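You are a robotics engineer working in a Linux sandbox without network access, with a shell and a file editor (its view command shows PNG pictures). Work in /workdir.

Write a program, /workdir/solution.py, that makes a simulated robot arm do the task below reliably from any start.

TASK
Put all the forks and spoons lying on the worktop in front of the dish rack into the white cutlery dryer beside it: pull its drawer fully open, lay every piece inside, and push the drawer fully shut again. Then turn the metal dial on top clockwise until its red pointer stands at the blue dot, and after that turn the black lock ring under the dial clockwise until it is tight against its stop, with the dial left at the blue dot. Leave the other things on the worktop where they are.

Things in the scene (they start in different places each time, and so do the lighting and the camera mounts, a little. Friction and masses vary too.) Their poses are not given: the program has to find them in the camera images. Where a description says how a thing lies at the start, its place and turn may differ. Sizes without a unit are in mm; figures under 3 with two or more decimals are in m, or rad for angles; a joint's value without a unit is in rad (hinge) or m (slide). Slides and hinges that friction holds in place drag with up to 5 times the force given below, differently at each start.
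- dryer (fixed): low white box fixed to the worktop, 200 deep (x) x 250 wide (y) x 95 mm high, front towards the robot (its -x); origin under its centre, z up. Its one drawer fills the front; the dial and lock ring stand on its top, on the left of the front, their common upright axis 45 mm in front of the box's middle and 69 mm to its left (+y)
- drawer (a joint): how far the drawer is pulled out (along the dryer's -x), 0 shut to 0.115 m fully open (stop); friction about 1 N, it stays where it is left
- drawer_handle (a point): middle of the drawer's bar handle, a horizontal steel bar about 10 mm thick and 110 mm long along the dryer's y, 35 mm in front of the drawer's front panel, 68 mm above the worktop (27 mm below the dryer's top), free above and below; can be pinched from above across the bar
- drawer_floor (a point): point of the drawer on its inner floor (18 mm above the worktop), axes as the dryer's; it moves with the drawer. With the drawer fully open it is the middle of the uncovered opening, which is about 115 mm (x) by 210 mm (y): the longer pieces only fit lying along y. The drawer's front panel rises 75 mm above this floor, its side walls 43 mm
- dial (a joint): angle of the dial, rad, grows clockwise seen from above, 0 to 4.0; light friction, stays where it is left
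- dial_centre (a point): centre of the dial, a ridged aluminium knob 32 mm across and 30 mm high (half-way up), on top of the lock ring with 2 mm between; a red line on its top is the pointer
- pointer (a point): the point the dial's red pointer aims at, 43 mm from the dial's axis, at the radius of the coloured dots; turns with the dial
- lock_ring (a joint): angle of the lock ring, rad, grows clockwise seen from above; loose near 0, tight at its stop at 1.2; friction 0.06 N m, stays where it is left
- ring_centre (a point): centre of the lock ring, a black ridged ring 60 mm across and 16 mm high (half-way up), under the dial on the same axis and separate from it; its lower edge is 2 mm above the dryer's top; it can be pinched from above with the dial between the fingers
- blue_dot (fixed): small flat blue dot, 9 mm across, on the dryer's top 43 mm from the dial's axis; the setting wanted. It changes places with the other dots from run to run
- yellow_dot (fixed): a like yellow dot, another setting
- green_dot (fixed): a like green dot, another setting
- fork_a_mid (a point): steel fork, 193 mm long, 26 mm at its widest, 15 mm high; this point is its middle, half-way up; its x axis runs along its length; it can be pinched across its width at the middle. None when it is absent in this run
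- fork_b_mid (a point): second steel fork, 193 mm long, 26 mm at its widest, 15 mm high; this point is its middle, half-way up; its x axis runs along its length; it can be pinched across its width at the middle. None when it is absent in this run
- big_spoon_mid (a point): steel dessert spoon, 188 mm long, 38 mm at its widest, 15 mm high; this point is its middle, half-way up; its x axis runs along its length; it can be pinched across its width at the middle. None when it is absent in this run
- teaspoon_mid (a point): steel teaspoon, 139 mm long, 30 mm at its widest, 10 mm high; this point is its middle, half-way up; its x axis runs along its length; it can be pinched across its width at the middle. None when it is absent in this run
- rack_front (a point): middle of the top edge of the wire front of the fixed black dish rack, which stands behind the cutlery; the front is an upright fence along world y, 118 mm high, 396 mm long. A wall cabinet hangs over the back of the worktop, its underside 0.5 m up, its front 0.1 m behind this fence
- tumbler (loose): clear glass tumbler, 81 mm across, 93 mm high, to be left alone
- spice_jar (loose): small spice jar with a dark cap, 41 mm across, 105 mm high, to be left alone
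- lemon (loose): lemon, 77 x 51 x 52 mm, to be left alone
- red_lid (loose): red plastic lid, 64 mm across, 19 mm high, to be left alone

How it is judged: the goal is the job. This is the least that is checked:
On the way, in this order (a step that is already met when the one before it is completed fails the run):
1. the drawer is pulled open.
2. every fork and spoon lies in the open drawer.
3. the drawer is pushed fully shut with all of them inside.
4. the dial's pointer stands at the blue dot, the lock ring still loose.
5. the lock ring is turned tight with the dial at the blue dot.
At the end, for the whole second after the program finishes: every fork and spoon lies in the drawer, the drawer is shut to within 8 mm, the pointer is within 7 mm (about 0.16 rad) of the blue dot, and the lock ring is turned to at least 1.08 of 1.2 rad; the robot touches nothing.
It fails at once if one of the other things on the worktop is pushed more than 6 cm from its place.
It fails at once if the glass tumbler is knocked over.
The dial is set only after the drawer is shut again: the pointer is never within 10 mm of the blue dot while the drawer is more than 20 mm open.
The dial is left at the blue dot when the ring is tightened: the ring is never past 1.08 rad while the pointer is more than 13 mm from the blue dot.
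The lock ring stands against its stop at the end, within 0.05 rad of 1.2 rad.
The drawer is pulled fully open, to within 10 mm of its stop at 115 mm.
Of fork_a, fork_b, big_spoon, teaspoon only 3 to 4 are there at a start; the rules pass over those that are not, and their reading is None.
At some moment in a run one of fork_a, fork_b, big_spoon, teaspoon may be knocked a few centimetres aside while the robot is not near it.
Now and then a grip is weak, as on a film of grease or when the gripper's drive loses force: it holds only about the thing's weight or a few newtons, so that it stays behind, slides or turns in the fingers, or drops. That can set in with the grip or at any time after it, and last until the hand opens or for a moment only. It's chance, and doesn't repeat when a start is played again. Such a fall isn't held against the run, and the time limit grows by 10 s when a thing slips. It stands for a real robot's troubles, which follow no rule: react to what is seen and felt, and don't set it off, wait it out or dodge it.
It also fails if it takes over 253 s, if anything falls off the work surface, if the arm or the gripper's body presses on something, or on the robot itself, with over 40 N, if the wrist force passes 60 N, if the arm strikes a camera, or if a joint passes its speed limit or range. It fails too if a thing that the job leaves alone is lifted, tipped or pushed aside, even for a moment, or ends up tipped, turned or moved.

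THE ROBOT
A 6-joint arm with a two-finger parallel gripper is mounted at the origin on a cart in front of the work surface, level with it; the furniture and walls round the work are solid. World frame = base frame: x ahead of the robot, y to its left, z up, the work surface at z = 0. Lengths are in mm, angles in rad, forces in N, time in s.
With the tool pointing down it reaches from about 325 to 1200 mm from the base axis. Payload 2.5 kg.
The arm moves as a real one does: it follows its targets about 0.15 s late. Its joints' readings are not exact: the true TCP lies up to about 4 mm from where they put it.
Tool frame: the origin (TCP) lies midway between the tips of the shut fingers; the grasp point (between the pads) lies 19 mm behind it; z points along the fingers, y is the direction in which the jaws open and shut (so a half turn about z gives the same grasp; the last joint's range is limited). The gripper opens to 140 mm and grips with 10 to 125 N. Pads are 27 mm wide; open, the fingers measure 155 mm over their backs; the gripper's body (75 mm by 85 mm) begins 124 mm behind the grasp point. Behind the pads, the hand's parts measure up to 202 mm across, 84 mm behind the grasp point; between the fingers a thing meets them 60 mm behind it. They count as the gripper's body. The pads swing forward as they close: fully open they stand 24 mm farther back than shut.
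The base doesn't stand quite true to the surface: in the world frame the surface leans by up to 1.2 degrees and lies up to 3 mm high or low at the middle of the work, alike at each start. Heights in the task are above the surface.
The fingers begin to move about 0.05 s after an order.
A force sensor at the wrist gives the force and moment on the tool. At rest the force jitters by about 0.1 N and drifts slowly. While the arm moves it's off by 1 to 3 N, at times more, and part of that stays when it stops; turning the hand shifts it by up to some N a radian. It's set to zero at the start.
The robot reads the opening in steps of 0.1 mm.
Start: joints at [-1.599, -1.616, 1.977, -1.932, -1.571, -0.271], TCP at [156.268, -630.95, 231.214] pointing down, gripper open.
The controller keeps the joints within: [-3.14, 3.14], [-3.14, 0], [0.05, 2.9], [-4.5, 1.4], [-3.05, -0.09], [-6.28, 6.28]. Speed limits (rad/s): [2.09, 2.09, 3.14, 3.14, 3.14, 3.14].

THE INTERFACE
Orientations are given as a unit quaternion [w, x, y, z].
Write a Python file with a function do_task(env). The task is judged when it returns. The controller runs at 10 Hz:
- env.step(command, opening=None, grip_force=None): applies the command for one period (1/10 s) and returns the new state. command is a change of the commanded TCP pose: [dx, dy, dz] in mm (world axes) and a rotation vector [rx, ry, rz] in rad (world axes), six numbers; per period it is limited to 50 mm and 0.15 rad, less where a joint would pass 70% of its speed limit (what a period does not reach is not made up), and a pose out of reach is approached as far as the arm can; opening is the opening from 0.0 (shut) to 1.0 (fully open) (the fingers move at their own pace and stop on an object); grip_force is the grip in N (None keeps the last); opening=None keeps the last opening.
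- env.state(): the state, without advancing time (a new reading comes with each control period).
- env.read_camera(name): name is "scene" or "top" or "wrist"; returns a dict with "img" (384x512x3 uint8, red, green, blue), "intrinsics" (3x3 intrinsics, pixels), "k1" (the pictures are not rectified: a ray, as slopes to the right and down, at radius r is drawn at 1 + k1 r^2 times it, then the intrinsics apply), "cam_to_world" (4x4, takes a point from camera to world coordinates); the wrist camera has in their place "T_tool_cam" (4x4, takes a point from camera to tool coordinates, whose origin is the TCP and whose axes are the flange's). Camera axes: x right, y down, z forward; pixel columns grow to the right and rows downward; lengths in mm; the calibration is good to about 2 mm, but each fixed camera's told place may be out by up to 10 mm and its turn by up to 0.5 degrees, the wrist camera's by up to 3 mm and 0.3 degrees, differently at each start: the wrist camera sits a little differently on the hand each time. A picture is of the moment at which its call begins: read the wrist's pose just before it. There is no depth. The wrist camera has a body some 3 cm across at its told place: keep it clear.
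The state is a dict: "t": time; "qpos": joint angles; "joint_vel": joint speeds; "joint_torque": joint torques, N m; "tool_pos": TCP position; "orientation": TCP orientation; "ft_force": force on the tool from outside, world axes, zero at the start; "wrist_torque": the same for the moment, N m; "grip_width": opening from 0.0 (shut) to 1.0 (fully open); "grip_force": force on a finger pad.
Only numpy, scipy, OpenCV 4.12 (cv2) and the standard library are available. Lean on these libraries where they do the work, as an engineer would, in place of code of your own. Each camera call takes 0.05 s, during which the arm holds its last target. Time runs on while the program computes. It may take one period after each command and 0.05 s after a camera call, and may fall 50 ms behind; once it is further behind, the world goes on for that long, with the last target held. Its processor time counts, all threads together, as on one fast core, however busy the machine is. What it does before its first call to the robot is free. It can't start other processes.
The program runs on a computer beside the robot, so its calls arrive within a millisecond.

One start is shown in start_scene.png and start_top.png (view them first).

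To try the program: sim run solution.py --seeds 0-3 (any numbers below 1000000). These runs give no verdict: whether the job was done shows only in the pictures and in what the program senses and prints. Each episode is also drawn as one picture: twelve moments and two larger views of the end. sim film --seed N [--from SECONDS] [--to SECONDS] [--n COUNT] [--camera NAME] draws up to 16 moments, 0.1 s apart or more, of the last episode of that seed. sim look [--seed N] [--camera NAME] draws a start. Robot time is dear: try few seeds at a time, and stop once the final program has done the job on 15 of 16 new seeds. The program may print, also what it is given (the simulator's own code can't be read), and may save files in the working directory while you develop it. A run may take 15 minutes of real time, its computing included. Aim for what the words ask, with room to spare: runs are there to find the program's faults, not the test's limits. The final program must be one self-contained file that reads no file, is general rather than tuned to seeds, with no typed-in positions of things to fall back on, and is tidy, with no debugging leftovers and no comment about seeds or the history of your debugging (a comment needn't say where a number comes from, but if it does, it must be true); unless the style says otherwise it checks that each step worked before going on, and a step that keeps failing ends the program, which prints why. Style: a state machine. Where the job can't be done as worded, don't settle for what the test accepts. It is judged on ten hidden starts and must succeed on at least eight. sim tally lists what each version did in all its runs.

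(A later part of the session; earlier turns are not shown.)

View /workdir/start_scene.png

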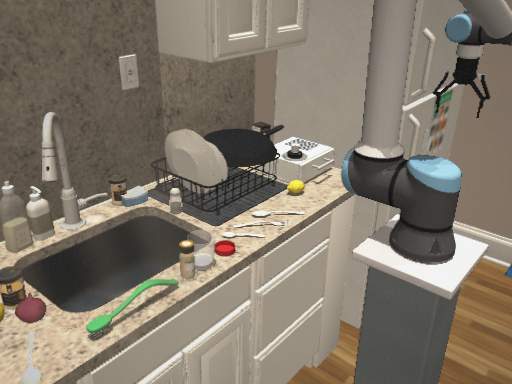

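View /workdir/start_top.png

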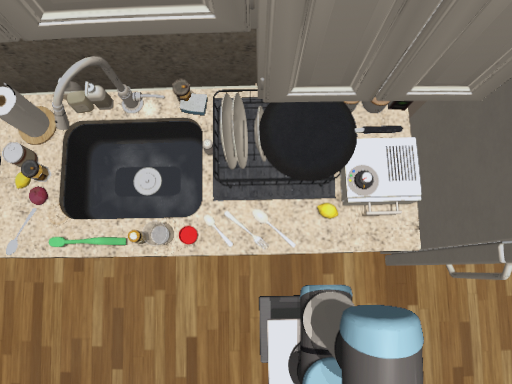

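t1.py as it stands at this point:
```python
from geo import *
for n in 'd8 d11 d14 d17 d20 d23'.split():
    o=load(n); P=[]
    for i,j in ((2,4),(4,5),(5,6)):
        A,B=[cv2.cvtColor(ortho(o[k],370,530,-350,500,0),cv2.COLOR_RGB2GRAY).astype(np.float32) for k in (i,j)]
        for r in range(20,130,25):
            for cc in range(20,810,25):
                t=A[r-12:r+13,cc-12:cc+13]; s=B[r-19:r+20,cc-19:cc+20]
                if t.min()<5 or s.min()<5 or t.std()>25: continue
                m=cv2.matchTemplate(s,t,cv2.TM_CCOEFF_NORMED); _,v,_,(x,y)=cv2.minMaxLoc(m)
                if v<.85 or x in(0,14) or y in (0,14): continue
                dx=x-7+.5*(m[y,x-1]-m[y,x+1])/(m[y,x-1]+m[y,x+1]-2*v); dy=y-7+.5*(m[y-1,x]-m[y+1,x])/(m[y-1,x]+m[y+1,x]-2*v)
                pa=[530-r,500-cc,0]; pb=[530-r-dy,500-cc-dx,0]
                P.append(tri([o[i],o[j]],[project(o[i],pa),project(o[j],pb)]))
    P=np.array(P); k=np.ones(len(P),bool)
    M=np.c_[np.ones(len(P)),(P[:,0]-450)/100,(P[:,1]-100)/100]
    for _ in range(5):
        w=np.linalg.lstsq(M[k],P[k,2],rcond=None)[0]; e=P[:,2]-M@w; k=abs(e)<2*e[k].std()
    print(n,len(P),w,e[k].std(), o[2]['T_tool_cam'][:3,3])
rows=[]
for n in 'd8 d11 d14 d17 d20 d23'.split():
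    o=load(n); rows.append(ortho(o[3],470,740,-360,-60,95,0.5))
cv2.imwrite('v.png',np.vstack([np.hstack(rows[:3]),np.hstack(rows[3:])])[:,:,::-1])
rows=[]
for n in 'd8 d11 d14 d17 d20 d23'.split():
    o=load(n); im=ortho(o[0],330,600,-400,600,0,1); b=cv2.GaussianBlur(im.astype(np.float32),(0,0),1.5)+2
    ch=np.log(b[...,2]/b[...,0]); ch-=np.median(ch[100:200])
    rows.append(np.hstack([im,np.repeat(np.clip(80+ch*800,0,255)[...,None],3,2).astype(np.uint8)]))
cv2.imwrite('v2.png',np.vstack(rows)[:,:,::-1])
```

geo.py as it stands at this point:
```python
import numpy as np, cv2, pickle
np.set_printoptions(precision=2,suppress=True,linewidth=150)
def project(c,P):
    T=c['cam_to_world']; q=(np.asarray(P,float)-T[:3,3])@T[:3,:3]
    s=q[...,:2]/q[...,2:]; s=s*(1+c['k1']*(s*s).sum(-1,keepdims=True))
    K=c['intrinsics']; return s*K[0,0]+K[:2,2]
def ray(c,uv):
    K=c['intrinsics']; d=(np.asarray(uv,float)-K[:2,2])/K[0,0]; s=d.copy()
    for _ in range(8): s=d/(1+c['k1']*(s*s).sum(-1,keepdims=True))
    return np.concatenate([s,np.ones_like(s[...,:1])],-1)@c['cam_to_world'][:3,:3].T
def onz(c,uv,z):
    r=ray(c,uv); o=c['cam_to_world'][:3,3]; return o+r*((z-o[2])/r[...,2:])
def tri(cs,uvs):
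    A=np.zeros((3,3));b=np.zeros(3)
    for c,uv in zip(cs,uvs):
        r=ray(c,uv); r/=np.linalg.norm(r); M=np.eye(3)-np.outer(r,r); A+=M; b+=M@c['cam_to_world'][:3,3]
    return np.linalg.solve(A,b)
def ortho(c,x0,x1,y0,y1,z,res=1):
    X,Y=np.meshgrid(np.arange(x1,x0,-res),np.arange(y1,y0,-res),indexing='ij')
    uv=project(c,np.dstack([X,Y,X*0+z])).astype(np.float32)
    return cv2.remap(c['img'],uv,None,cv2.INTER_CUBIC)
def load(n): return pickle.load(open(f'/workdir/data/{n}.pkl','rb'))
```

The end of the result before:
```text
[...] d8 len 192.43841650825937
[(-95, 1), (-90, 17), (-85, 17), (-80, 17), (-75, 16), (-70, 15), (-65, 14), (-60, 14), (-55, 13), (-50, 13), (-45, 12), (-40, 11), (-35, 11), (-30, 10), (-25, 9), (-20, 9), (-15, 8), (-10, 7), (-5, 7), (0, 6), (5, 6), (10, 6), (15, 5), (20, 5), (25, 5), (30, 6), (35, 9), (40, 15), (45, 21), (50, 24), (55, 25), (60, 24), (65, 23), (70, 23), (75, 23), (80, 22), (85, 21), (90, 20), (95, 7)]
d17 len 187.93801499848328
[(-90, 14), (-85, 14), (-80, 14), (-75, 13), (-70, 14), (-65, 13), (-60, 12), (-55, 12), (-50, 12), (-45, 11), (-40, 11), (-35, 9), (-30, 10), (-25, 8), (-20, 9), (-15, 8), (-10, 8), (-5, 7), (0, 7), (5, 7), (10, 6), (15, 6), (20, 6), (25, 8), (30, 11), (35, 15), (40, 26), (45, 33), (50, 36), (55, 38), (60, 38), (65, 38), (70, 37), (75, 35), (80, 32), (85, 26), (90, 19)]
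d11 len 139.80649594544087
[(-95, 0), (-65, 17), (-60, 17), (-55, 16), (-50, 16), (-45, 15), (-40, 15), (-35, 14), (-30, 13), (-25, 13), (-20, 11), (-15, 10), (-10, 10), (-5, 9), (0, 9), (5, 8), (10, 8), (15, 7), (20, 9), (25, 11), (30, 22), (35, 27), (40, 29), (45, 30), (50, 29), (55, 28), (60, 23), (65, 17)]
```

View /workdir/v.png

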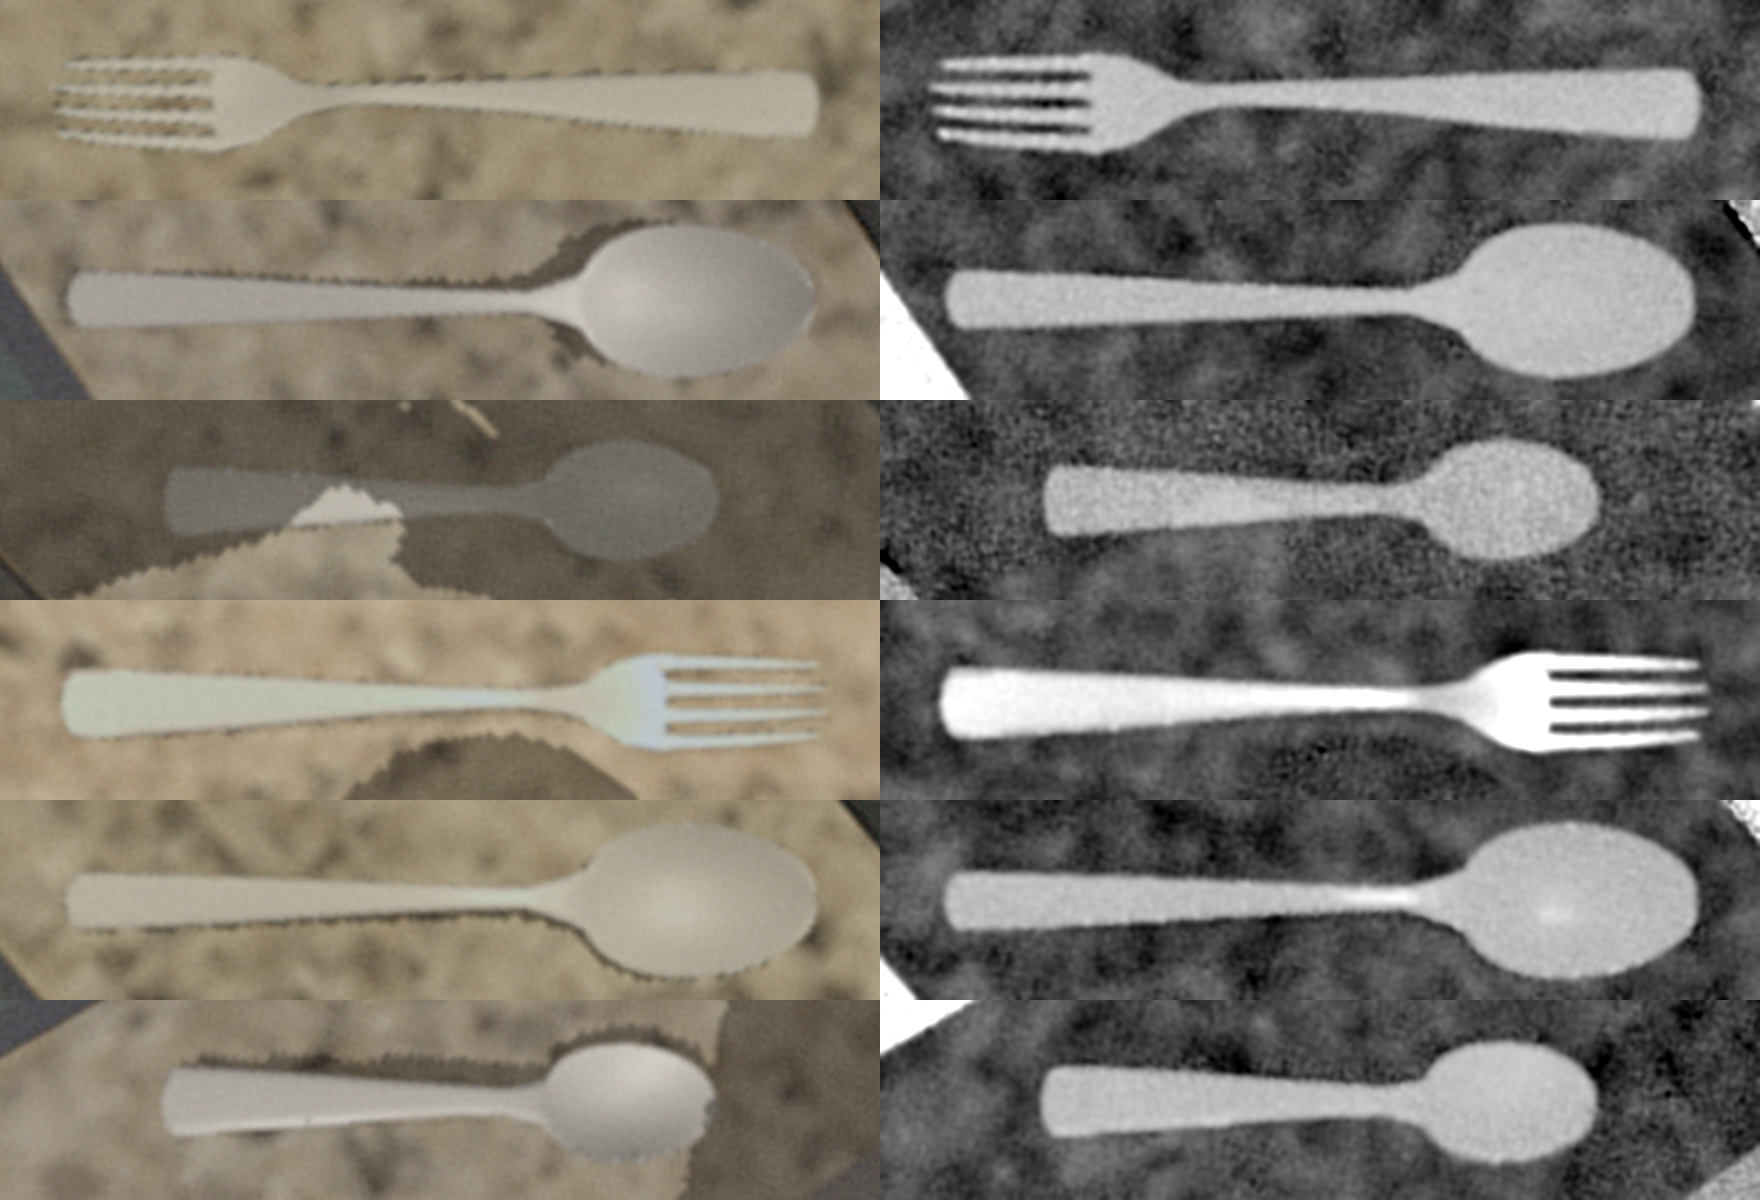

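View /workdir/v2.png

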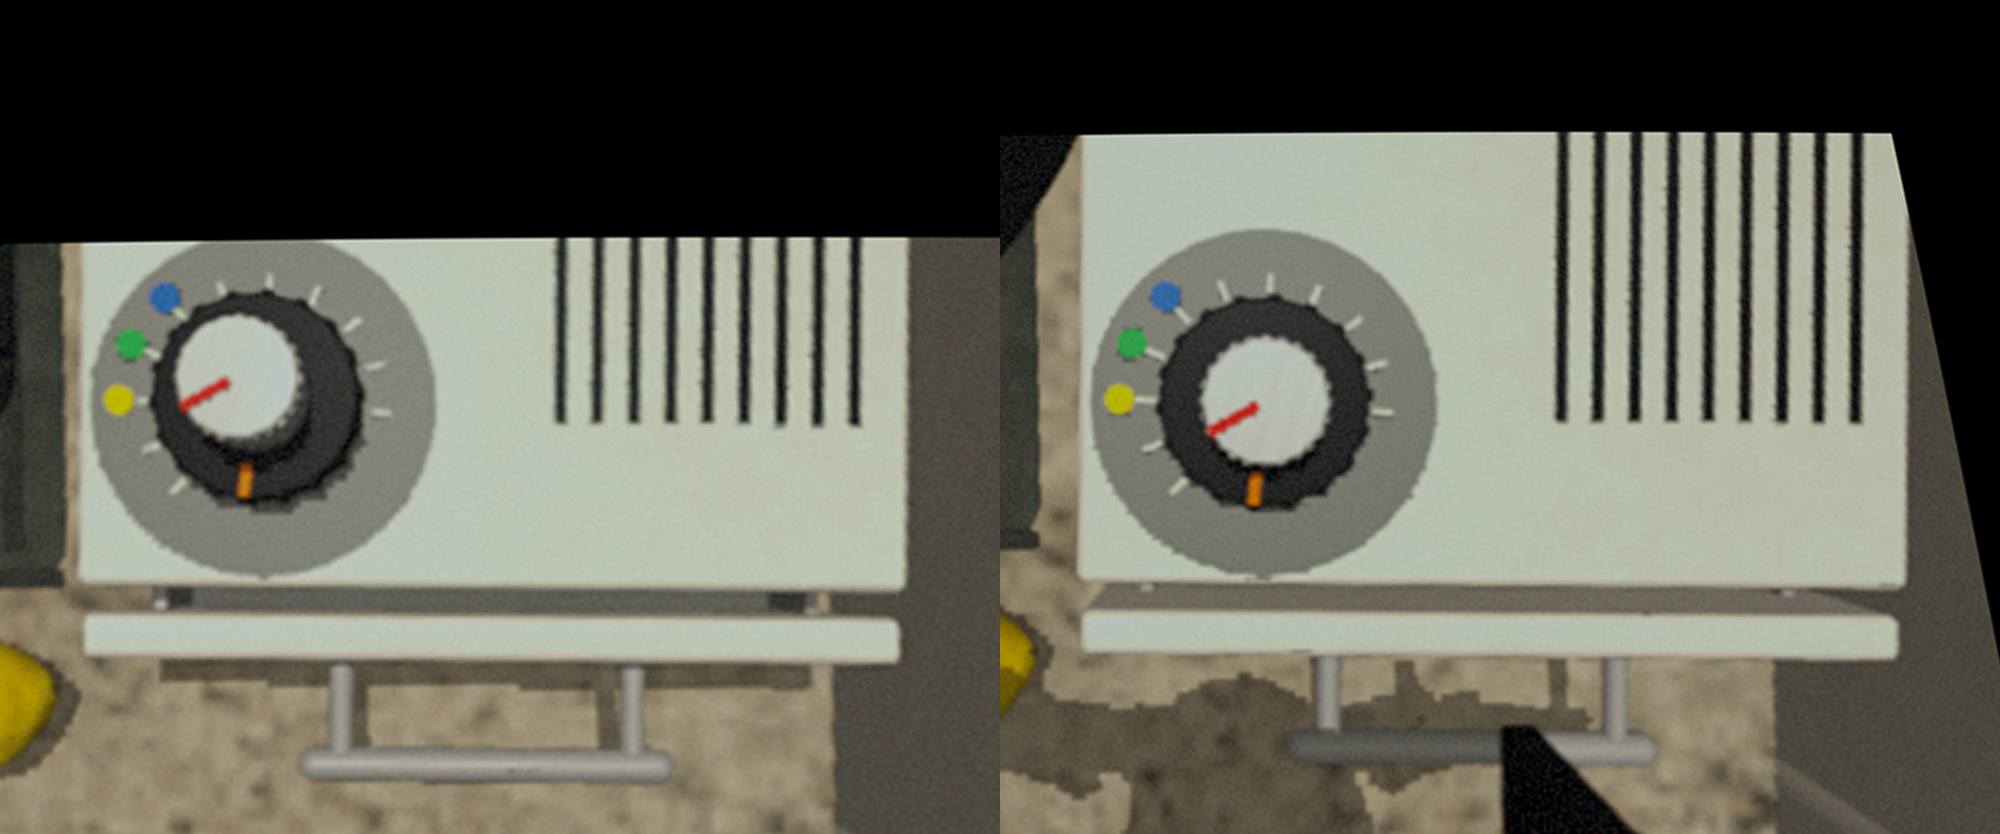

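```bash
cd /workdir; cat > t3.py <<'E'
from geo import *
o=load('d17')
rows=[]
for z in (130,160,190,220):
    ims=[ortho(o[i],520,800,-220,200,z,1) for i in (0,3,2,1)]
    for im in ims:
        for x in range(550,800,50): cv2.line(im,(0,800-x),(420,800-x),(0,160,0),1)
        for y in range(-200,200,50): cv2.line(im,(200-y,0),(200-y,280),(0,160,0),1)
    rows.append(np.hstack(ims))
cv2.imwrite('v.png',(np.vstack(rows)[:,:,::-1]/255.)**.6*255)
E
python3 t3.py
```

View /workdir/v.png

```text
[ WARN:0@1.403] global loadsave.cpp:1063 imwrite_ Unsupported depth image for selected encoder is fallbacked to CV_8U.
```

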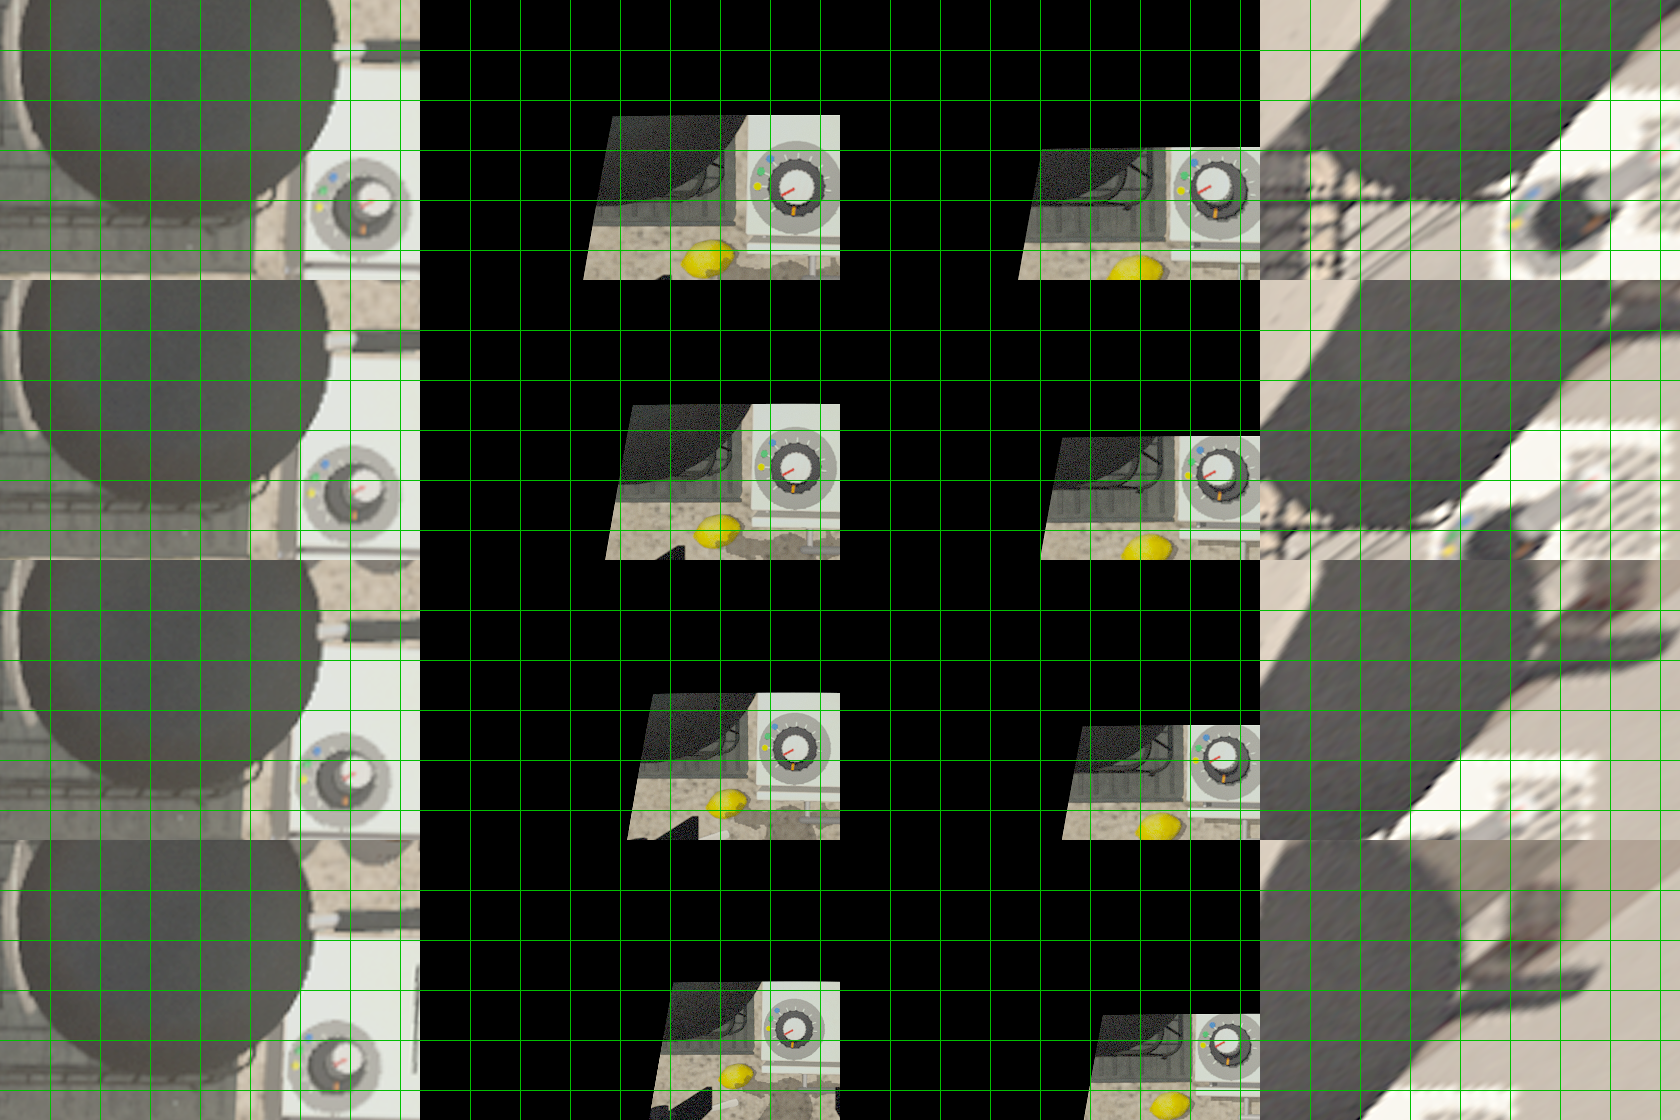

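```bash
cd /workdir; cat > p1_head.py <<'E'
"""Load the cutlery dryer, shut it, set its dial and tighten its lock ring.

A state machine (class Job) on top of a motion layer (class Arm) and a set of
vision functions.  Lengths are in mm, angles in rad, forces in N.  After the
calibration all poses are in the worktop's frame: the base frame, levelled so
that the worktop is the plane z = 0.
"""
from dataclasses import dataclass, replace
from functools import cached_property, lru_cache

import cv2
import numpy as np
from scipy import ndimage, optimize
from scipy.spatial.transform import Rotation

# The robot.
PERIOD = 0.1
MAX_OPENING = 140.0
FINGER_THICKNESS = 7.5
PAD_WIDTH = 27.0
UP = np.array([0.0, 0.0, 1.0])

# The dryer, in its own frame.
DRYER_HALF_DEPTH, DRYER_HALF_WIDTH, DRYER_TOP = 100.0, 125.0, 95.0
PANEL_THICKNESS = 12.0
HANDLE_X, HANDLE_Z, HANDLE_HALF_LENGTH = -147.0, 68.0, 55.0
TRAVEL = 115.0
FLOOR_Z, WALL_TOP, DRAWER_HALF_WIDTH = 18.0, 61.0, 105.0
DIAL_X, DIAL_Y = -45.0, 69.0
SCALE_RADIUS, DOT_RADIUS = 52.0, 43.0
RING_RADIUS, RING_TOP, RING_STOP = 30.0, 113.0, 1.2
KNOB_RADIUS, KNOB_TOP = 16.0, 145.0
VENT_YS, VENT_XS, VENT_WIDTH = np.arange(-21.0, -110.0, -11.0), (-50.0, 70.0), 4.0

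# Outlines of the cutlery: (distance from the middle towards the head, width).
OUTLINES = {
    "fork": [(-96.5, 9), (-93, 17), (-85, 17), (-50, 13), (0, 6.5), (25, 5), (33, 7),
             (45, 20), (54, 25), (96.5, 19)],
    "spoon": [(-94, 7), (-91, 14), (-60, 12.5), (0, 7), (20, 6), (30, 10), (35, 15),
              (40, 27), (48, 35), (60, 38), (72, 36), (83, 29), (90, 18), (94, 5)],
    "teaspoon": [(-69.5, 8), (-66, 17), (-35, 14), (0, 8.5), (15, 7), (24, 10), (30, 21),
                 (36, 27), (45, 30), (55, 27), (64, 18), (69.5, 5)],
}
PIECE_Z = 6.0  # typical height of a lying piece's outline


class StepFailed(Exception):
    """A step did not work out; the message says why."""


# ---------------------------------------------------------------- geometry

def wrap(angle):
    return (angle + np.pi) % (2 * np.pi) - np.pi


def heading(yaw):
    return np.array([np.cos(yaw), np.sin(yaw), 0.0])


def points(x, y, z):
    return np.stack(np.broadcast_arrays(x, y, z), axis=-1).astype(float)


def grid(xs, ys, z):
    """Points of a level grid; rows follow xs and columns follow ys."""
    return points(xs[:, None], ys[None, :], z)


def transform(rotation, translation):
    matrix = np.eye(4)
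    matrix[:3, :3], matrix[:3, 3] = rotation.as_matrix(), translation
    return matrix


def apply(matrix, pts):
    return pts @ matrix[:3, :3].T + matrix[:3, 3]


@dataclass(frozen=True)
class Frame:
    """An upright frame."""
    x: float
    y: float
    z: float
    yaw: float

    @property
    def origin(self):
        return np.array([self.x, self.y, self.z])

    @cached_property
    def axes(self):
        return np.array([heading(self.yaw), heading(self.yaw + np.pi / 2), UP])

    def place(self, local):
        return np.asarray(local, float) @ self.axes + self.origin

    def at(self, x, y, z):
        return self.place((x, y, z))

    def local(self, pts):
        return (pts - self.origin) @ self.axes.T


@dataclass(frozen=True)
class Piece:
    """A piece of cutlery; its frame's x axis points to its head."""
    kind: str
    frame: Frame
    score: float

    @property
    def half_length(self):
        return OUTLINES[self.kind][-1][0]

    def spine(self):
        return self.frame.place(points(np.linspace(-1, 1, 25) * self.half_length, 0, 0))


def hull_mask(pixels, shape):
    mask = np.zeros(shape, np.uint8)
    cv2.fillConvexPoly(mask, cv2.convexHull(np.round(pixels).astype(np.int32)), 1)
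    return mask > 0


class View:
    """A picture together with the pose of its camera."""

    def __init__(self, shot, pose):
        self.shot, self.pose = shot, pose
        self.centre = pose[:3, 3]
        self.intrinsics, self.k1 = np.asarray(shot["intrinsics"], float), shot["k1"]

    @cached_property
    def log_rgb(self):
        return np.log(cv2.GaussianBlur(self.shot["img"].astype(np.float32), (0, 0), 0.7) + 3)

    @cached_property
    def brightness(self):
        return self.log_rgb.mean(axis=2)

    @cached_property
    def blueness(self):
        """Log of blue over red: sets steel off from the beige worktop, in shadow too."""
        return self.log_rgb[..., 2] - self.log_rgb[..., 0]

    def pixels(self, pts):
        local = (pts - self.centre) @ self.pose[:3, :3]
        slope = local[..., :2] / local[..., 2:]
        slope = slope * (1 + self.k1 * (slope ** 2).sum(axis=-1, keepdims=True))
        return slope * np.diag(self.intrinsics)[:2] + self.intrinsics[:2, 2]

    def sample(self, channel, pts, outside=np.nan):
        """The channel's values where the given points are seen."""
        uv = self.pixels(pts)
        return ndimage.map_coordinates(channel, [uv[..., 1], uv[..., 0]], order=1, cval=outside)


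# ------------------------------------------------------------ edge fitting

def polygon_edges(corners, z, spacing):
    """Points along a counter-clockwise polygon, with their outward normals."""
    corners = np.asarray(corners, float)
    closed = np.vstack([corners, corners[:1]])
    sides = np.diff(closed, axis=0)
    lengths = np.linalg.norm(sides, axis=1)
    run = np.r_[0, np.cumsum(lengths)]
    along = np.arange(spacing / 2, run[-1], spacing)
    normals = (sides / lengths[:, None])[np.searchsorted(run, along) - 1]
    return (points(np.interp(along, run, closed[:, 0]), np.interp(along, run, closed[:, 1]), z),
            points(normals[:, 1], -normals[:, 0], 0))


def circle(x, y, radius):
    angles = np.linspace(0, 2 * np.pi, 72, endpoint=False)
    return np.c_[x + radius * np.cos(angles), y + radius * np.sin(angles)]


def rectangle(x0, x1, y0, y1):
    return np.array([(x0, y0), (x1, y0), (x1, y1), (x0, y1)])


def maximise(score, steps):
    """Local search from zero; returns the best parameters and their score."""
    start = np.zeros(len(steps))
    best = optimize.minimize(lambda p: -score(p), start, method="Nelder-Mead", options={
        "initial_simplex": np.vstack([start, np.diag(steps)]), "xatol": 0.05, "fatol": 1e-3,
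        "maxfev": 60 * len(steps)})
    return best.x, -best.fun


def nudged(frame, change):
    """The frame moved by (x, y, turn in 1/100 rad[, z])."""
    rise = change[3] if len(change) > 3 else 0.0
    return Frame(*frame.at(change[0], change[1], rise), frame.yaw + change[2] / 100)


# ------------------------------------------------------------- calibration

def match_worktop(a, b, centre):
    """Pixel pairs at which two views show the same speckles of the worktop."""
    half, reach = 12, 12
    area = centre + grid(np.arange(-110.0, 110), np.arange(-230.0, 230), 0)
    flat_a, flat_b = (v.sample(v.brightness, area) for v in (a, b))
    tint = a.sample(a.blueness, area)
    plain = np.abs(tint - np.nanmedian(tint[70:150, 130:330])) < 0.07
    pairs = []
    for i in range(half + reach, area.shape[0] - half - reach, 14):
        for j in range(half + reach, area.shape[1] - half - reach, 14):
            inner = np.s_[i - half:i + half + 1, j - half:j + half + 1]
            window = flat_b[i - half - reach:i + half + reach + 1,
                            j - half - reach:j + half + reach + 1]
            if plain[inner].mean() < 0.95 or np.isnan(window).any() or np.isnan(flat_a[inner]).any():
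                continue
            fit = cv2.matchTemplate(window, flat_a[inner], cv2.TM_CCOEFF_NORMED)
            _, peak, _, (col, row) = cv2.minMaxLoc(fit)
            if peak < 0.8 or not (0 < row < 2 * reach and 0 < col < 2 * reach):
                continue
            shift = [k - reach + 0.5 * (low - high) / (low + high - 2 * peak - 1e-9)
                     for k, low, high in ((row, fit[row - 1, col], fit[row + 1, col]),
                                          (col, fit[row, col - 1], fit[row, col + 1]))]
            pairs.append((a.pixels(area[i, j]), b.pixels(area[i, j] + (*shift, 0))))
    return np.array(pairs).reshape(-1, 2, 2)


def calibrate(views, centre):
    """Fit the wrist camera's mounting error and the worktop's plane to views at several turns.

    Returns the camera's correction and the worktop's frame, both as 4x4 matrices.
    """
    def rays(view, uv):
        slopes = cv2.undistortPoints(np.ascontiguousarray(uv[:, None]), view.intrinsics,
                                     np.array([view.k1, 0, 0, 0]))[:, 0]
        return np.c_[slopes, np.ones(len(slopes))]

    links = []
    for k, a in enumerate(views):
        for b in views[k + 1:]:
            pairs = match_worktop(a, b, centre)
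            if len(pairs):
                links.append(((a, rays(a, pairs[:, 0])), (b, rays(b, pairs[:, 1]))))
    if sum(len(link[0][1]) for link in links) < 40:
        raise StepFailed("too little of the worktop's pattern was recognised")

    def unpack(p):
        lean = Rotation.from_rotvec([p[6] * 0.02, p[7] * 0.02, 0])
        return (transform(Rotation.from_rotvec(p[:3] * 0.003), p[3:6] * 1.5),
                transform(lean, centre - lean.apply(centre) + UP * p[8] * 5))

    def residuals(p):
        correction, worktop = unpack(p)
        errors = [p]
        for link in links:
            hits = []
            for view, directions in link:
                pose = np.linalg.inv(worktop) @ view.pose @ correction
                turned = directions @ pose[:3, :3].T
                hits.append(pose[:2, 3] - turned[:, :2] * pose[2, 3] / turned[:, 2:])
            errors.append((hits[0] - hits[1]).ravel() / 0.5)
        return np.concatenate(errors)

    fit = optimize.least_squares(residuals, np.zeros(9), loss="soft_l1")
    if np.median(np.abs(fit.fun[9:])) > 1.5:
        raise StepFailed("the views of the worktop do not agree")
    return unpack(fit.x)


# --------------------------------------------------------------- the dryer

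def vents():
    return [rectangle(*VENT_XS, y - VENT_WIDTH / 2, y + VENT_WIDTH / 2) for y in VENT_YS]


def find_dryer(view, centre, span, pitch):
    """Search a square round the centre for the pattern on the dryer's top."""
    def band_pass(image):
        return (ndimage.gaussian_filter(image, 1.5 / pitch)
                - ndimage.gaussian_filter(image, 12 / pitch))

    offsets = np.arange(-span - 130, span + 130, pitch)
    area = grid(centre[0] + offsets, centre[1] + offsets, DRYER_TOP)
    image = band_pass(view.sample(view.brightness, area, outside=view.brightness.mean()))
    half = int(126 / pitch)
    shades = [(circle(DIAL_X, DIAL_Y, SCALE_RADIUS), 150), (circle(DIAL_X, DIAL_Y, RING_RADIUS), 30),
              (circle(DIAL_X, DIAL_Y, KNOB_RADIUS), 150)] + [(vent, 30) for vent in vents()]
    found = []
    for yaw in np.radians(np.arange(-21, 22, 3)):
        drawing = np.full((4 * (2 * half + 1),) * 2, 255, np.uint8)
        for corners, shade in shades:
            turned = Frame(0, 0, 0, yaw).place(points(*corners.T, 0))[:, 1::-1]
            cv2.fillPoly(drawing, [np.int32((turned / pitch + half + 0.5) * 4)], shade)
        drawing = cv2.resize(drawing, None, fx=0.25, fy=0.25, interpolation=cv2.INTER_AREA)
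        trim = int(35 / pitch)
        pattern = band_pass(np.log(drawing.astype(np.float32)))[trim:-trim]
        _, peak, _, (col, row) = cv2.minMaxLoc(cv2.matchTemplate(image, pattern, cv2.TM_CCORR))
        x, y, _ = area[row + half - trim, col + half]
        seen = image[row:row + pattern.shape[0], col:col + pattern.shape[1]]
        found.append((peak / np.linalg.norm(seen) / np.linalg.norm(pattern), Frame(x, y, 0, yaw)))
    score, frame = max(found, key=lambda entry: entry[0])
    if score < 0.25:
        raise StepFailed("the dryer is not to be seen")
    return frame


def fit_dryer(views, guess):
    """Refine the dryer's frame on the edges of its vents, scale and knob."""
    parts = [polygon_edges(vent, DRYER_TOP, 12) for vent in vents()]
    parts.append(polygon_edges(circle(DIAL_X, DIAL_Y, SCALE_RADIUS), DRYER_TOP, 2))
    parts.append(polygon_edges(circle(DIAL_X, DIAL_Y, KNOB_RADIUS)[::-1], KNOB_TOP, 2))
    spots, lighter = (np.vstack(part) for part in zip(*parts))

    def score(frame, gap):
        pairs = frame.place(np.stack([spots + gap * lighter, spots - gap * lighter]))
        steps = np.hstack([np.subtract(*v.sample(v.brightness, pairs)) for v in views])
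        return np.nansum(np.tanh(steps / 0.8)) / len(steps)

    frame = guess
    for gap, step in ((2.5, 2.0), (1.5, 1.0), (0.8, 0.5)):
        change, quality = maximise(lambda p: score(nudged(frame, p), gap), [step] * 4)
        frame = nudged(frame, change)
    if quality < 0.12 or abs(frame.z) > 10:
        raise StepFailed("the dryer's top does not fit its pattern")
    return frame


def drawer_extension(view, dryer):
    """How far the drawer stands out, from the edges of its front panel and its handle."""
    pulls = np.arange(-8, TRAVEL + 8, 0.25)

    def line(channel, x, ys, z):
        return view.sample(channel, dryer.place(grid(x - pulls, ys, z)))

    across, bar = np.arange(-110.0, 111, 4), np.arange(-36.0, 37, 3)
    panel = 0
    for x, inward in ((-DRYER_HALF_DEPTH, -1), (-DRYER_HALF_DEPTH - PANEL_THICKNESS, 1)):
        inside, outside = (line(view.brightness, x + side * inward, across, DRYER_TOP - 2)
                           for side in (1.2, -1.2))
        panel = panel + np.nan_to_num(np.tanh((inside - outside) / 0.4)).mean(axis=1)
    middle, near, far = (line(view.blueness, HANDLE_X + dx, bar, HANDLE_Z) for dx in (0, -9, 9))
    handle = np.nan_to_num(np.tanh((middle - np.maximum(near, far)) / 0.06)).mean(axis=1)
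    total = panel + ndimage.gaussian_filter1d(handle, 8)
    if total.max() < 0.7:
        raise StepFailed("the drawer's front is not to be seen")
    return pulls[total.argmax()]


def read_dial(view, dryer):
    """Angles of the pointer, the blue dot and the ring's mark, clockwise from the dryer's front."""
    red, green, blue = np.moveaxis(view.log_rgb, 2, 0)
    angles = np.arange(0, 2 * np.pi, 0.01)

    def bearing(name, colour, radii, z, contrast):
        polar = points(DIAL_X - np.outer(np.cos(angles), radii),
                       DIAL_Y + np.outer(np.sin(angles), radii), z)
        profile = view.sample(colour, dryer.place(polar), outside=0).mean(axis=1)
        profile = ndimage.gaussian_filter1d(profile - np.median(profile), 3, mode="wrap")
        if profile.max() < contrast:
            raise StepFailed(f"the {name} is not to be seen")
        offsets = wrap(angles - angles[profile.argmax()])
        weights = np.clip(profile - profile.max() / 2, 0, None) * (np.abs(offsets) < 0.3)
        return angles[profile.argmax()] + np.average(offsets, weights=weights)

    return (bearing("pointer", red - green, np.arange(7.0, 15), KNOB_TOP, 0.3),
            bearing("blue dot", blue - (red + green) / 2, DOT_RADIUS + np.arange(-2.0, 3), DRYER_TOP, 0.25),
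            wrap(bearing("ring's mark", red - blue, np.arange(21.0, 27), RING_TOP, 0.3)))


# ------------------------------------------------------------- the cutlery

def outline(kind):
    along, width = np.array(OUTLINES[kind], float).T
    return np.c_[np.r_[along, along[::-1]], np.r_[-width, width[::-1]] / 2]


@lru_cache(maxsize=None)
def piece_edges(kind):
    return polygon_edges(outline(kind), PIECE_Z, 2.5)


@lru_cache(maxsize=None)
def piece_kernels(pitch):
    """For each kind and turn, a filter that weighs the piece's area against a band round it."""
    half, kernels = int(108 / pitch), []
    for kind in OUTLINES:
        for yaw in np.radians(np.arange(0, 360, 5)):
            turned = Frame(0, 0, 0, yaw).place(points(*outline(kind).T, 0))[:, 1::-1]
            fine = np.zeros((3 * (2 * half + 1),) * 2, np.uint8)
            cv2.fillPoly(fine, [np.int32(np.round((turned / pitch + half) * 3 + 1))], 1)
            band = (cv2.distanceTransform(1 - fine, cv2.DIST_L2, 3) < 27 / pitch) & (fine == 0)
            weights = np.float32(fine / fine.sum() - band / band.sum()) * 9
            kernels.append((kind, yaw, cv2.resize(weights, (2 * half + 1,) * 2,
                                                  interpolation=cv2.INTER_AREA)))
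    return half, kernels


def steel_map(view, worktop):
    """Per pixel, from 0 for worktop to 1 for steel; worktop: points that mostly lie on it."""
    level = np.nanmedian(view.sample(view.blueness, worktop))
    return np.clip((view.blueness - level) / 0.1, 0, 1), level


def fit_piece(view, steel, kind, guess):
    """Fit an outline to the steel map, in which NaN marks what is hidden."""
    spots, outward = piece_edges(kind)
    pixel = np.linalg.norm(view.centre - guess.origin) / view.intrinsics[0, 0]

    def steps(frame, gap):
        inward = np.minimum(gap, np.abs(spots[:, 1:2]) + 1)
        pairs = frame.place(np.stack([spots - inward * outward, spots + gap * outward]))
        return np.subtract(*view.sample(steel, pairs))

    frame = guess
    for gap in (4.5, 1.3 * pixel):
        change, _ = maximise(lambda p: np.nansum(steps(nudged(frame, p), gap)) / len(spots),
                             [gap, gap / 2, gap / 2])
        frame = nudged(frame, change)
    contrast = steps(frame, 2 + 0.7 * pixel)
    seen = np.isfinite(contrast)
    return Piece(kind, frame, contrast[seen].mean() if seen.mean() > 0.5 else 0.0)


def overlap(a, b):
    """The share of piece a's length that lies on piece b."""
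    gaps = np.linalg.norm(a.spine()[:, None, :2] - b.spine()[None, :, :2], axis=2)
    return np.mean(gaps.min(axis=1) < 8)


def find_pieces(view, steel, xs, ys):
    """All pieces whose middles lie in the given ranges, best fit first."""
    pitch = 3.0
    half, kernels = piece_kernels(pitch)
    area = grid(*(np.arange(low - half * pitch, high + (half + 1) * pitch, pitch)
                  for low, high in (xs, ys)), PIECE_Z)
    flat = np.nan_to_num(view.sample(cv2.GaussianBlur(steel, (0, 0), 0.6), area), nan=0.2)
    responses = np.array([cv2.matchTemplate(flat, kernel, cv2.TM_CCORR) for _, _, kernel in kernels])
    responses = responses.reshape(len(OUTLINES), -1, *responses.shape[1:])
    guesses = []
    for number, stack in enumerate(responses):
        best = stack.max(axis=0)
        for row, col in np.argwhere((best == ndimage.maximum_filter(best, 5)) & (best > 0.36)):
            kind, yaw, _ = kernels[number * len(stack) + stack[:, row, col].argmax()]
            guesses.append(Piece(kind, Frame(*area[row + half, col + half, :2], 0, yaw), best[row, col]))
    fits, tried = [], []
    for guess in sorted(guesses, key=lambda piece: -piece.score):
        rivals = [other for other in tried if overlap(guess, other) > 0.5]
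        if len(tried) < 16 and all(o.kind != guess.kind and o.score < guess.score + 0.15 for o in rivals):
            tried.append(guess)
            fits.append(fit_piece(view, steel, guess.kind, guess.frame))
    pieces = []
    for fit in sorted(fits, key=lambda piece: -piece.score):
        if fit.score > 0.48 and all(overlap(fit, other) < 0.5 for other in pieces):
            pieces.append(fit)
    return pieces
E
cat > t4.py <<'E'
from p1_head import *
import pickle,time
np.set_printoptions(precision=2,suppress=True,linewidth=150)
W=transform(Rotation.from_rotvec([-.013,-.016,0]),[0,0,-1.5-.016*450+1.3])
for n in 'd8 d11 d14 d17 d20 d23'.split():
    o=pickle.load(open(f'data/{n}.pkl','rb')); V=[View(c,np.linalg.inv(W)@c['cam_to_world']) for c in o]
    t=time.process_time(); d=find_dryer(V[0],(650,100),550,3.0); t1=time.process_time()
    d2=find_dryer(V[3],d.origin,30,2.0); d3=fit_dryer(V[2:4],d2); t2=time.process_time()
    f=lambda d:np.array([d.x,d.y,d.z,np.degrees(d.yaw)])
    print(n,f(d),f(d2),f(d3),f(fit_dryer([V[3]],d2)),[drawer_extension(v,d3) for v in V[2:4]],np.array(read_dial(V[3],d3)),'%.2f %.2f'%(t1-t,t2-t1))
    zone=grid(np.arange(380,520,5.),np.arange(-100,350,5.),0)
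    for i in (0,5):
        t=time.process_time()
        st,_=steel_map(V[i],zone); ps=find_pieces(V[i],st,(350,570),(-330,480) if i==0 else (50,250))
        print('   ',[(p.kind,f(p.frame).round().astype(int).tolist(),round(float(p.score),2)) for p in ps],'%.2f'%(time.process_time()-t))
E
python3 t4.py
```

```text
d8 [ 630. -238.    0.    3.] [ 628. -232.    0.    3.] [ 631.5  -233.36   -1.8     3.9 ] [ 631.48 -233.55   -2.03    3.71] [np.float64(7.25), np.float64(7.0)] [1.08 1.99 0.01] 0.32 0.40
    [('spoon', [455, 128, 0, 47], 0.87), ('teaspoon', [454, 223, 0, 34], 0.82), ('fork', [459, 36, 0, 55], 0.81), ('teaspoon', [475, 330, 0, 31], 0.78), ('teaspoon', [481, -275, 0, 275], 0.61)] 1.51
    [('spoon', [456, 134, 0, 48], 0.97), ('teaspoon', [455, 228, 0, 36], 0.93), ('fork', [463, 43, 0, 56], 0.88), ('spoon', [560, 122, 0, 269], 0.57), ('spoon', [559, 246, 0, 92], 0.56)] 2.49
d11 [ 618. -238.    0.   -3.] [ 622. -238.    0.   -6.] [ 625.83 -240.16   -3.95   -4.77] [ 626.02 -240.34   -3.95   -4.76] [np.float64(19.5), np.float64(19.0)] [1.08 2.39 0.06] 0.23 0.45
    [('teaspoon', [423, -80, 0, 300], 0.87), ('spoon', [444, 141, 0, 35], 0.87), ('teaspoon', [464, 330, 0, 37], 0.76), ('teaspoon', [453, -249, 0, 266], 0.63), ('teaspoon', [452, -169, 0, 95], 0.52)] 0.87
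    [('spoon', [456, 141, 0, 35], 0.96), ('spoon', [557, 214, 0, 216], 0.6), ('fork', [562, 237, 0, 89], 0.55), ('spoon', [559, 110, 0, 269], 0.5)] 1.66
d14 [ 657. -232.    0.    6.] [ 657. -240.    0.    6.] [ 655.44 -242.16   -2.55    4.76] [ 655.63 -242.42   -2.83    4.82] [np.float64(7.5), np.float64(7.0)] [0.88 1.99 0.14] 0.13 0.27
    [('spoon', [463, 239, 0, 32], 0.88), ('teaspoon', [464, 154, 0, 224], 0.83), ('fork', [471, 55, 0, 55], 0.79), ('fork', [469, 329, 0, 33], 0.78), ('teaspoon', [509, -271, 0, 277], 0.57)] 0.60
    [('teaspoon', [465, 144, 0, 224], 0.97), ('spoon', [465, 230, 0, 33], 0.97), ('fork', [475, 47, 0, 55], 0.85)] 1.74
d17 [ 642. -238.    0.   -3.] [ 660. -248.    0.    0.] [ 658.81 -247.27   -0.76   -0.94] [ 658.96 -247.4    -0.77   -0.93] [np.float64(9.5), np.float64(9.0)] [1.06 2.4  0.1 ] 0.12 0.24
    [('spoon', [452, 238, 0, 41], 0.85), ('teaspoon', [415, 63, 0, 102], 0.82), ('fork', [454, 318, 0, 36], 0.8), ('teaspoon', [492, -263, 0, 269], 0.56)] 0.63
    [('spoon', [466, 235, 0, 42], 0.92), ('fork', [431, 42, 0, 103], 0.86)] 1.98
d20 [ 663. -247.    0.    0.] [ 665. -235.    0.    0.] [ 665.1  -236.31   -2.39    0.94] [ 665.29 -236.65   -3.      0.97] [np.float64(8.5), np.float64(7.5)] [0.99 1.99 0.1 ] 0.20 0.29
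    [('spoon', [448, 313, 0, 56], 0.8), ('teaspoon', [454, 171, 0, 220], 0.75), ('teaspoon', [471, 232, 0, 50], 0.74), ('fork', [461, 0, 0, 250], 0.66), ('teaspoon', [512, -275, 0, 269], 0.51)] 0.62
    [('teaspoon', [458, 182, 0, 220], 0.87), ('fork', [465, 232, 0, 50], 0.77), ('teaspoon', [560, 229, 0, 94], 0.5)] 1.67
d23 [ 648. -241.    0.   -3.] [ 650. -235.    0.   -3.] [ 649.48 -235.47   -0.99   -4.06] [ 650.04 -235.48   -0.56   -3.82] [np.float64(8.75), np.float64(8.0)] [1.14 2.39 0.02] 0.12 0.27
    [('fork', [433, 116, 0, 62], 0.84), ('fork', [461, 28, 0, 243], 0.81), ('teaspoon', [469, 322, 0, 47], 0.8), ('teaspoon', [497, -252, 0, 267], 0.59)] 0.54
    [('fork', [463, 32, 0, 244], 0.89), ('fork', [434, 122, 0, 63], 0.87), ('fork', [564, 243, 0, 89], 0.53), ('teaspoon', [562, 68, 0, 93], 0.53)] 2.38
```

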